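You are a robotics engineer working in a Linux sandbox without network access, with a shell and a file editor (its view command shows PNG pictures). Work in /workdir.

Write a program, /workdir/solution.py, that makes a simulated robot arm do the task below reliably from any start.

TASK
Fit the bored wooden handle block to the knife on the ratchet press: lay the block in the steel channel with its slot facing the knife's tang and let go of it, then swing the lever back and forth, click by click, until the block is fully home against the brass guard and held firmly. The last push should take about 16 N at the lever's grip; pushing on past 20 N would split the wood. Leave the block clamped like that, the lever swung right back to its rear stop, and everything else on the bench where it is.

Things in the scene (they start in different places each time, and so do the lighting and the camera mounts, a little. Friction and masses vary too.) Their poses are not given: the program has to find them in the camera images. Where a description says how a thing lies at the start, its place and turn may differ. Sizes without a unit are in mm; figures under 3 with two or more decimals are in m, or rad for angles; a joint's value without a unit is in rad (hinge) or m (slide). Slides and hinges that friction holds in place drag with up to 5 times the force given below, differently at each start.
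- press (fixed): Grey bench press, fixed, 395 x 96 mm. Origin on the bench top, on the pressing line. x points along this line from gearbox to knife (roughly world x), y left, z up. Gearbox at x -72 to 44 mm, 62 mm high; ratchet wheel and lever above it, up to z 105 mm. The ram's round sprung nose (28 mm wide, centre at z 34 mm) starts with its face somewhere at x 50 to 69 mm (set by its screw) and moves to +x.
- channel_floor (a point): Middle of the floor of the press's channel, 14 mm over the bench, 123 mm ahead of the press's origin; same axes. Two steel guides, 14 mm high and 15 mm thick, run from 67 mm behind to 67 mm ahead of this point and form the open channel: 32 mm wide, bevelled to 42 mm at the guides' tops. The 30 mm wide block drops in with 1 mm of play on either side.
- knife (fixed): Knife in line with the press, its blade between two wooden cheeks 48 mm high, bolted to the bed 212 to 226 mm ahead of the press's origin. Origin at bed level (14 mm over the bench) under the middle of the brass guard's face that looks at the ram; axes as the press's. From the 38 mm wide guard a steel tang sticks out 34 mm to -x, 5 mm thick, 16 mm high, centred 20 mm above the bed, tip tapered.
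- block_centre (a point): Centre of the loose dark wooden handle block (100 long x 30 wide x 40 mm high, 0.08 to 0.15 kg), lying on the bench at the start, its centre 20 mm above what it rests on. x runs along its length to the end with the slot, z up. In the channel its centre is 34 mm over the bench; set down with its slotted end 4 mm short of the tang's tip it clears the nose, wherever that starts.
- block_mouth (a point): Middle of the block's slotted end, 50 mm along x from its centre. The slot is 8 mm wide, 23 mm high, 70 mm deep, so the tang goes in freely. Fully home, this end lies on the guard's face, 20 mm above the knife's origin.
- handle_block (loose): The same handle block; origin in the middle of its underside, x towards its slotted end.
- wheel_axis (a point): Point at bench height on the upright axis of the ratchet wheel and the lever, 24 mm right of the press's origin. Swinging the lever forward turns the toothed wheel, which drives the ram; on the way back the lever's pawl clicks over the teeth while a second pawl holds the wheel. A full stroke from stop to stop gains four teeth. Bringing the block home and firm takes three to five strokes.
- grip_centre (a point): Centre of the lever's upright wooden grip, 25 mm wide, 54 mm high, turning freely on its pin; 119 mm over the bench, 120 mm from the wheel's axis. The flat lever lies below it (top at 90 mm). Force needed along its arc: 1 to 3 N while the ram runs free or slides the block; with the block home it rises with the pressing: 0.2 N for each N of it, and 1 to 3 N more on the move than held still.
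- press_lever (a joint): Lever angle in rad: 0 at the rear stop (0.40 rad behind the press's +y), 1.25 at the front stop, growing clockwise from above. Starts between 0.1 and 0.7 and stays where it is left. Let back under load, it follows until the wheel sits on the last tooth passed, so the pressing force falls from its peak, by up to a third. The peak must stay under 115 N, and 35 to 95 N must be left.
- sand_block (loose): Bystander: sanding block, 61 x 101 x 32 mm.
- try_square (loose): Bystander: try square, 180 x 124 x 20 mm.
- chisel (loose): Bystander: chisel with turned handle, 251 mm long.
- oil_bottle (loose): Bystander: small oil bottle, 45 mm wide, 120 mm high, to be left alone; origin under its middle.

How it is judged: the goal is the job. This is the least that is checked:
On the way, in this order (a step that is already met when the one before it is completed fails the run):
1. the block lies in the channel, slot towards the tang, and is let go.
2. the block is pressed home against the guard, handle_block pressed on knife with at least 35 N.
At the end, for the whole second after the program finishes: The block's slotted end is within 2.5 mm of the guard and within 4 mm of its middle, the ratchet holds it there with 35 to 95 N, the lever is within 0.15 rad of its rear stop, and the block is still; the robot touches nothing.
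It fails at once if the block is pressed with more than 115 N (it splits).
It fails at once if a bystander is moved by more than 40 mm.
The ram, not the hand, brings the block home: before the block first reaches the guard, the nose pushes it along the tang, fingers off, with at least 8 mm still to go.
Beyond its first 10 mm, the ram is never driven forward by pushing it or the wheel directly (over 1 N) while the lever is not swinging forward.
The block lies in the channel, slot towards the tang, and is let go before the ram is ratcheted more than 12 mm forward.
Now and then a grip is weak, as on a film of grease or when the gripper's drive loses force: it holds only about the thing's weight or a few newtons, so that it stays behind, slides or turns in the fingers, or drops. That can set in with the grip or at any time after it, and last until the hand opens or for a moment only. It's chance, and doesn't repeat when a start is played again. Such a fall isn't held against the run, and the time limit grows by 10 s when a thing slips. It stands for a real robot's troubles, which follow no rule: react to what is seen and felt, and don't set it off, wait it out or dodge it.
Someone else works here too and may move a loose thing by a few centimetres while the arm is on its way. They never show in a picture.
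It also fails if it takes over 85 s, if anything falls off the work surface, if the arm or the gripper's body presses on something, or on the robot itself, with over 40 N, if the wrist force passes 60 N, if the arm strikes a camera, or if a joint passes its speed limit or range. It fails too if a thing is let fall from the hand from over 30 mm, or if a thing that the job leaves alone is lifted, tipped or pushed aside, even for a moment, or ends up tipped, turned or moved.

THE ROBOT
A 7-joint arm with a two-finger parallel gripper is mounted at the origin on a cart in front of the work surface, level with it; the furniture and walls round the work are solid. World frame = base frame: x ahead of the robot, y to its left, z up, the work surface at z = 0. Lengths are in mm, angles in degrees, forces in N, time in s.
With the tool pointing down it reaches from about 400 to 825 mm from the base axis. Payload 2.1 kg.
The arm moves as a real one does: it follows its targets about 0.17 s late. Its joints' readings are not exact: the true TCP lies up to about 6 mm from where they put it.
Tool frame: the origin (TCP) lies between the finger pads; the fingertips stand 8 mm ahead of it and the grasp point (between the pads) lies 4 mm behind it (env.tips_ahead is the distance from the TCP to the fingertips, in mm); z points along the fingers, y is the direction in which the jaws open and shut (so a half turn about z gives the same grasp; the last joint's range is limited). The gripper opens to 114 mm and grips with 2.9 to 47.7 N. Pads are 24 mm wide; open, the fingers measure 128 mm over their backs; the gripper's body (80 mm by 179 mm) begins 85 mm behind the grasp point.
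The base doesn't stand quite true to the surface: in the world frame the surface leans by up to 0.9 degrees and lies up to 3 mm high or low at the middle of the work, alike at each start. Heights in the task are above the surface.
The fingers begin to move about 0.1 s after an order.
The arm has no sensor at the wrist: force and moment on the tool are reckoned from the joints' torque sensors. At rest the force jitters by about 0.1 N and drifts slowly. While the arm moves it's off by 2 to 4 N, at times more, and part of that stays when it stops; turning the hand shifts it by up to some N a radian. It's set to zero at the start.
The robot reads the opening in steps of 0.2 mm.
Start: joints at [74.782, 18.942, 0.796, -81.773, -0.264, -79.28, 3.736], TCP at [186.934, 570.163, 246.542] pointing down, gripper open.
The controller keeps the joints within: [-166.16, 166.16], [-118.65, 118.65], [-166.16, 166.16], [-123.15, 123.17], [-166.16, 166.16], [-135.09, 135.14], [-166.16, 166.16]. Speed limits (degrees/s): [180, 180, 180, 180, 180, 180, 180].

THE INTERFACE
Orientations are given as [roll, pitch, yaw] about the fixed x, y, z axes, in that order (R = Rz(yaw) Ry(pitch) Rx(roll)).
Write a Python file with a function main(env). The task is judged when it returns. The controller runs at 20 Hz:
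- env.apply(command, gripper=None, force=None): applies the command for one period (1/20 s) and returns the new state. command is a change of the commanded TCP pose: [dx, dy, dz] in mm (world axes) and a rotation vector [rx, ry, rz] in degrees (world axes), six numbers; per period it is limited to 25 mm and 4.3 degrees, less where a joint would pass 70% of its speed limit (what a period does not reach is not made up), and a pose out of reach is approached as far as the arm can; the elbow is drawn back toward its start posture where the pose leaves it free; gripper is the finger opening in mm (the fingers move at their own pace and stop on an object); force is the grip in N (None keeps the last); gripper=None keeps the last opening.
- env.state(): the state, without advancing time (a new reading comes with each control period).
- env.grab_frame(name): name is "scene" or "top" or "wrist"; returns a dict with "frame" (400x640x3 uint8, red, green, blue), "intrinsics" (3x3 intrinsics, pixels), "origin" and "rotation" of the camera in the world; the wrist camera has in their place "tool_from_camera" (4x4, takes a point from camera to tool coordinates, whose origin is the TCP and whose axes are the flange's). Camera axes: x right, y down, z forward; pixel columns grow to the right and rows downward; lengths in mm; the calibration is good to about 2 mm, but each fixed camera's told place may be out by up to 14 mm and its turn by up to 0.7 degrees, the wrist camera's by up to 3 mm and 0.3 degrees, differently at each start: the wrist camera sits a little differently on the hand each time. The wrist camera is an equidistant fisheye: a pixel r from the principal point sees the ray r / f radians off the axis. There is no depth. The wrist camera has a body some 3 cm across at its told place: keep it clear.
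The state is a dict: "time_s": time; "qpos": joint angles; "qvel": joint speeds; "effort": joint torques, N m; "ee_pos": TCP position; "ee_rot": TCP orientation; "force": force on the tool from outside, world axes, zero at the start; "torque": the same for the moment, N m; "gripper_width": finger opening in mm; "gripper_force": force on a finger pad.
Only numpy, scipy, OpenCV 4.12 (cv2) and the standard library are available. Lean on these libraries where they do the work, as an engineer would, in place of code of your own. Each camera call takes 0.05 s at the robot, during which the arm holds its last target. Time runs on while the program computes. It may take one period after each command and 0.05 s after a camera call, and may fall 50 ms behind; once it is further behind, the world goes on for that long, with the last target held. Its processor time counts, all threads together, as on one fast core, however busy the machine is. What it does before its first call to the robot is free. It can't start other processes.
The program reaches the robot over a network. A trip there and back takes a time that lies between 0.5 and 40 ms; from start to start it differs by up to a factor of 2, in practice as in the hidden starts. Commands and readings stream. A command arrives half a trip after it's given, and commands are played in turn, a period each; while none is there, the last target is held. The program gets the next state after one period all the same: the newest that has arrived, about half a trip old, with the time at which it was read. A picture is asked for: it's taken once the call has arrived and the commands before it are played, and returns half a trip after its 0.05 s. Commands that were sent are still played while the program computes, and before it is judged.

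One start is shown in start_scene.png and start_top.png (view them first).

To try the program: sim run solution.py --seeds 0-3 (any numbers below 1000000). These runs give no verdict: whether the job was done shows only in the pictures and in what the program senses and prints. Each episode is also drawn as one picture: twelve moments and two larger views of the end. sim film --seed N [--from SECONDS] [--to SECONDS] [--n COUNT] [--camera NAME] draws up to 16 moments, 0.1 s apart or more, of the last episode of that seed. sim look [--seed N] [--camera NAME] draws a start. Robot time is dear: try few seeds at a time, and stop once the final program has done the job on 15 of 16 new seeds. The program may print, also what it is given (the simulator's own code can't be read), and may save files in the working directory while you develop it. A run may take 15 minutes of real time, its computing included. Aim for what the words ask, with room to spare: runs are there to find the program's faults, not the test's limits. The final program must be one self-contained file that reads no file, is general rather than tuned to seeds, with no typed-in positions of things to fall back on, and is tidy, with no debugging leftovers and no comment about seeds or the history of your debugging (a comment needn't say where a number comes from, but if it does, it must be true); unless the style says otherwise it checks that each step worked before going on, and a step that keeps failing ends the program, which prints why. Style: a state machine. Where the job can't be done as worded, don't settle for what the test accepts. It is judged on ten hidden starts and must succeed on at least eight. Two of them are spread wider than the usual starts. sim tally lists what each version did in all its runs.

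View /workdir/start_scene.png

View /workdir/start_top.png

```bash
cd /workdir; ls -la; sim --help; sim run --help; sim look --help; sim film --help; nproc; python3 -V
```

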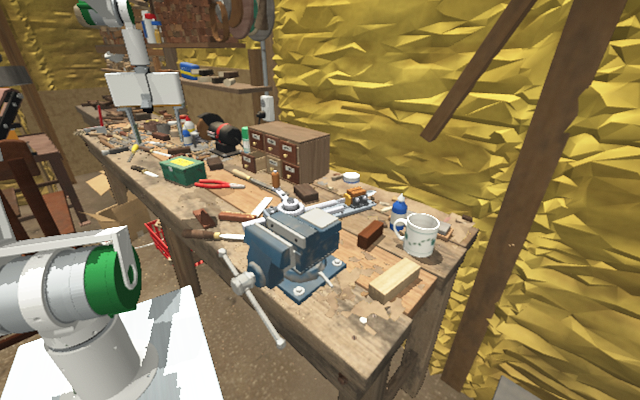

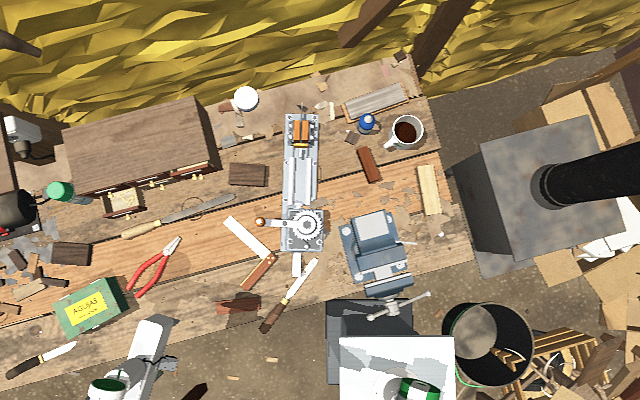

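```text
total 920
drwxr-xr-x  3 agent agent   4096 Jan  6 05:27 .
drwxr-xr-x 23 root  root    4096 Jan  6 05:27 ..
drwxr-xr-x  2 agent agent   4096 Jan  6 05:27 pics
-rw-r--r--  1 agent agent 423283 Jan  1  1970 start_scene.png
-rw-r--r--  1 agent agent 502070 Jan  1  1970 start_top.png
usage: sim [-h] {run,look,film,tally} ...

positional arguments:
  {run,look,film,tally}

options:
  -h, --help            show this help message and exit
usage: sim run [-h] [--seeds SEEDS] [--film] program

positional arguments:
  program

options:
  -h, --help     show this help message and exit
  --seeds SEEDS
  --film
usage: sim look [-h] [--seed SEED] [--camera CAMERA]

options:
  -h, --help       show this help message and exit
  --seed SEED
  --camera CAMERA
usage: sim film [-h] [--seed SEED] [--from START] [--to STOP] [--n N]
                [--camera CAMERA]

options:
  -h, --help       show this help message and exit
  --seed SEED
  --from START
  --to STOP
  --n N
  --camera CAMERA
4
Python 3.13.15
```

```bash
cd /workdir; for s in 0 1 2 3 4 5; do sim look --seed $s --camera top; done; sim look --seed 0 --camera wrist; sim look --seed 0; ls pics; sim tally
```

```text
picture: /workdir/pics/look_1.png
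picture: /workdir/pics/look_2.png
picture: /workdir/pics/look_3.png
picture: /workdir/pics/look_4.png
picture: /workdir/pics/look_5.png
picture: /workdir/pics/look_6.png
picture: /workdir/pics/look_7.png
picture: /workdir/pics/look_8.png
look_1.png
look_2.png
look_3.png
look_4.png
look_5.png
look_6.png
look_7.png
look_8.png
no runs yet
```

```bash
cd /workdir; python3 -c "
import cv2,numpy as np
ims=[cv2.imread(f'pics/look_{i}.png') for i in range(1,9)]
print([i.shape for i in ims])
ims=[cv2.resize(i,(640,400)) if i.shape!=(400,640,3) else i for i in ims]
cv2.imwrite('m.png',np.vstack([np.hstack(ims[i:i+2]) for i in range(0,8,2)]))"
```

View /workdir/m.png

```text
[(400, 640, 3), (400, 640, 3), (400, 640, 3), (400, 640, 3), (400, 640, 3), (400, 640, 3), (400, 640, 3), (400, 640, 3)]
```

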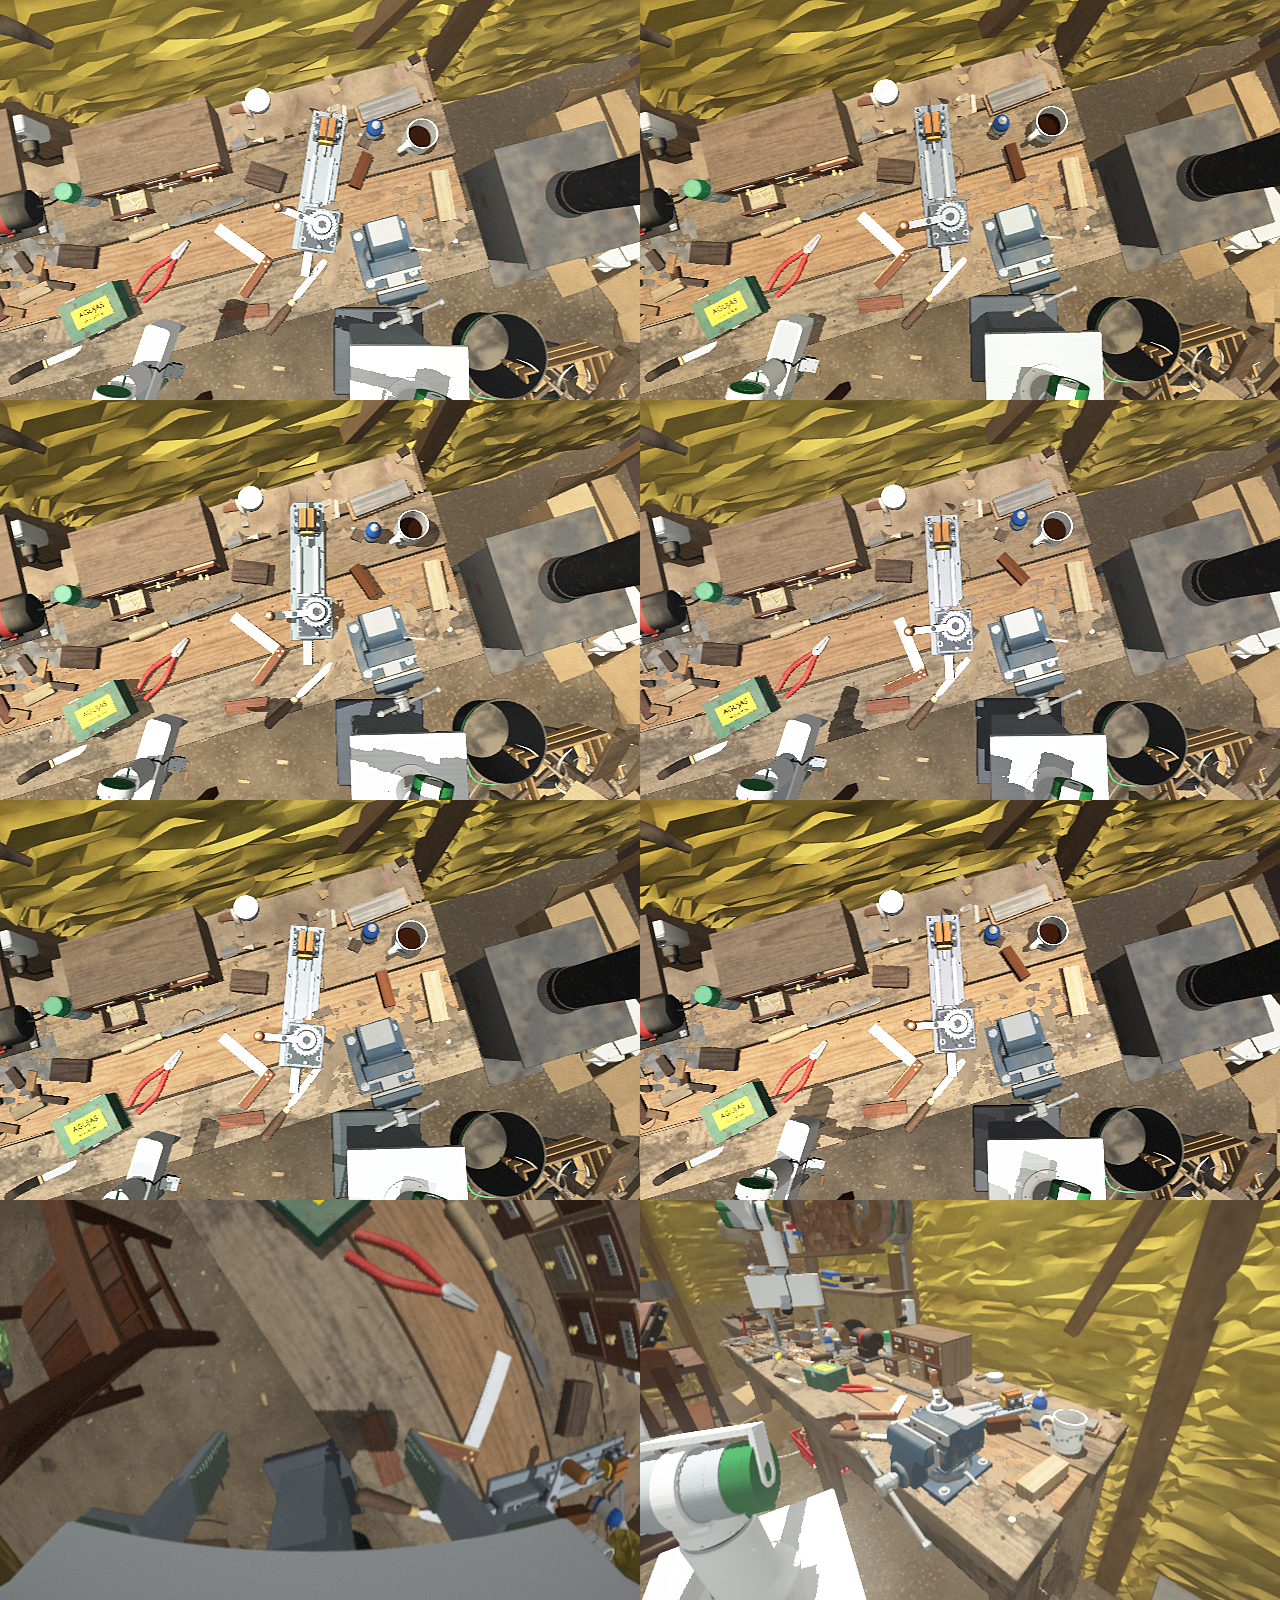

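```bash
cd /workdir; mkdir -p d; cat > p0.py <<'E'
import numpy as np, pickle, time
def main(env):
    np.set_printoptions(precision=3,suppress=True)
    s=env.state(); print(s, env.tips_ahead)
    print([a for a in dir(env) if not a.startswith('_')])
    o={}
    for n in ('scene','top','wrist'):
        f=env.grab_frame(n); o[n]=f
        print(n,{k:v for k,v in f.items() if k!='frame'})
    o['s']=s
    pickle.dump(o,open('d/p0_%d.pkl'%(time.time()*1000),'wb'))
E
sim run p0.py --seeds 0; ls d
```

```text
seed 0: ran (1.52 s)
  peaks (forces smoothed over 0.04 s; joint_speed as a share of its limit): {'wrist_N': 0.17, 'joint_speed': 0.0}
  printed:
    {'time_s': 0.0, 'qpos': array([ 74.853,  18.942,   0.994, -81.778,  -0.002, -79.114,   3.796]), 'qvel': array([-0.597, -0.129, -0.143,  0.011,  0.169,  0.286,  0.064]), 'effort': array([ -0.103, -23.888,  -0.861,  12.551,  -0.449,   0.003,   0.027]), 'ee_pos': array([183.233, 572.43 , 246.238]), 'ee_rot': array([-179.669,   -0.147,   71.997]), 'force': array([0., 0., 0.]), 'torque': array([-0.002, -0.001, -0.003]), 'gripper_force': 0.0, 'gripper_width': 113.62799999999999} 8.0
    ['Unreachable', 'apply', 'grab_frame', 'state', 'tips_ahead']
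    scene {'intrinsics': array([[281.672,   0.   , 321.103],
           [  0.   , 281.672, 198.857],
           [  0.   ,   0.   ,   1.   ]]), 'origin': array([ 151.941, -425.308,  475.381]), 'rotation': array([-116.566,    2.131,  -32.203])}
    top {'intrinsics': array([[503.536,   0.   , 317.972],
           [  0.   , 503.536, 190.501],
           [  0.   ,   0.   ,   1.   ]]), 'origin': array([ 431.889,  254.971, 1405.298]), 'rotation': array([-174.059,   -0.219,  -90.173])}
    wrist {'intrinsics': array([[309.707,   0.   , 315.627],
           [  0.   , 309.707, 198.897],
           [  0.   ,   0.   ,   1.   ]]), 'tool_from_camera': array([[   0.001,   -0.963,   -0.268,   79.766],
           [   1.   ,    0.001,    0.001,   -0.32 ],
           [  -0.   ,   -0.268,    0.963, -170.746],
           [   0.   ,    0.   ,    0.   ,    1.   ]])}
1 run
p0_1799213405030.pkl
```

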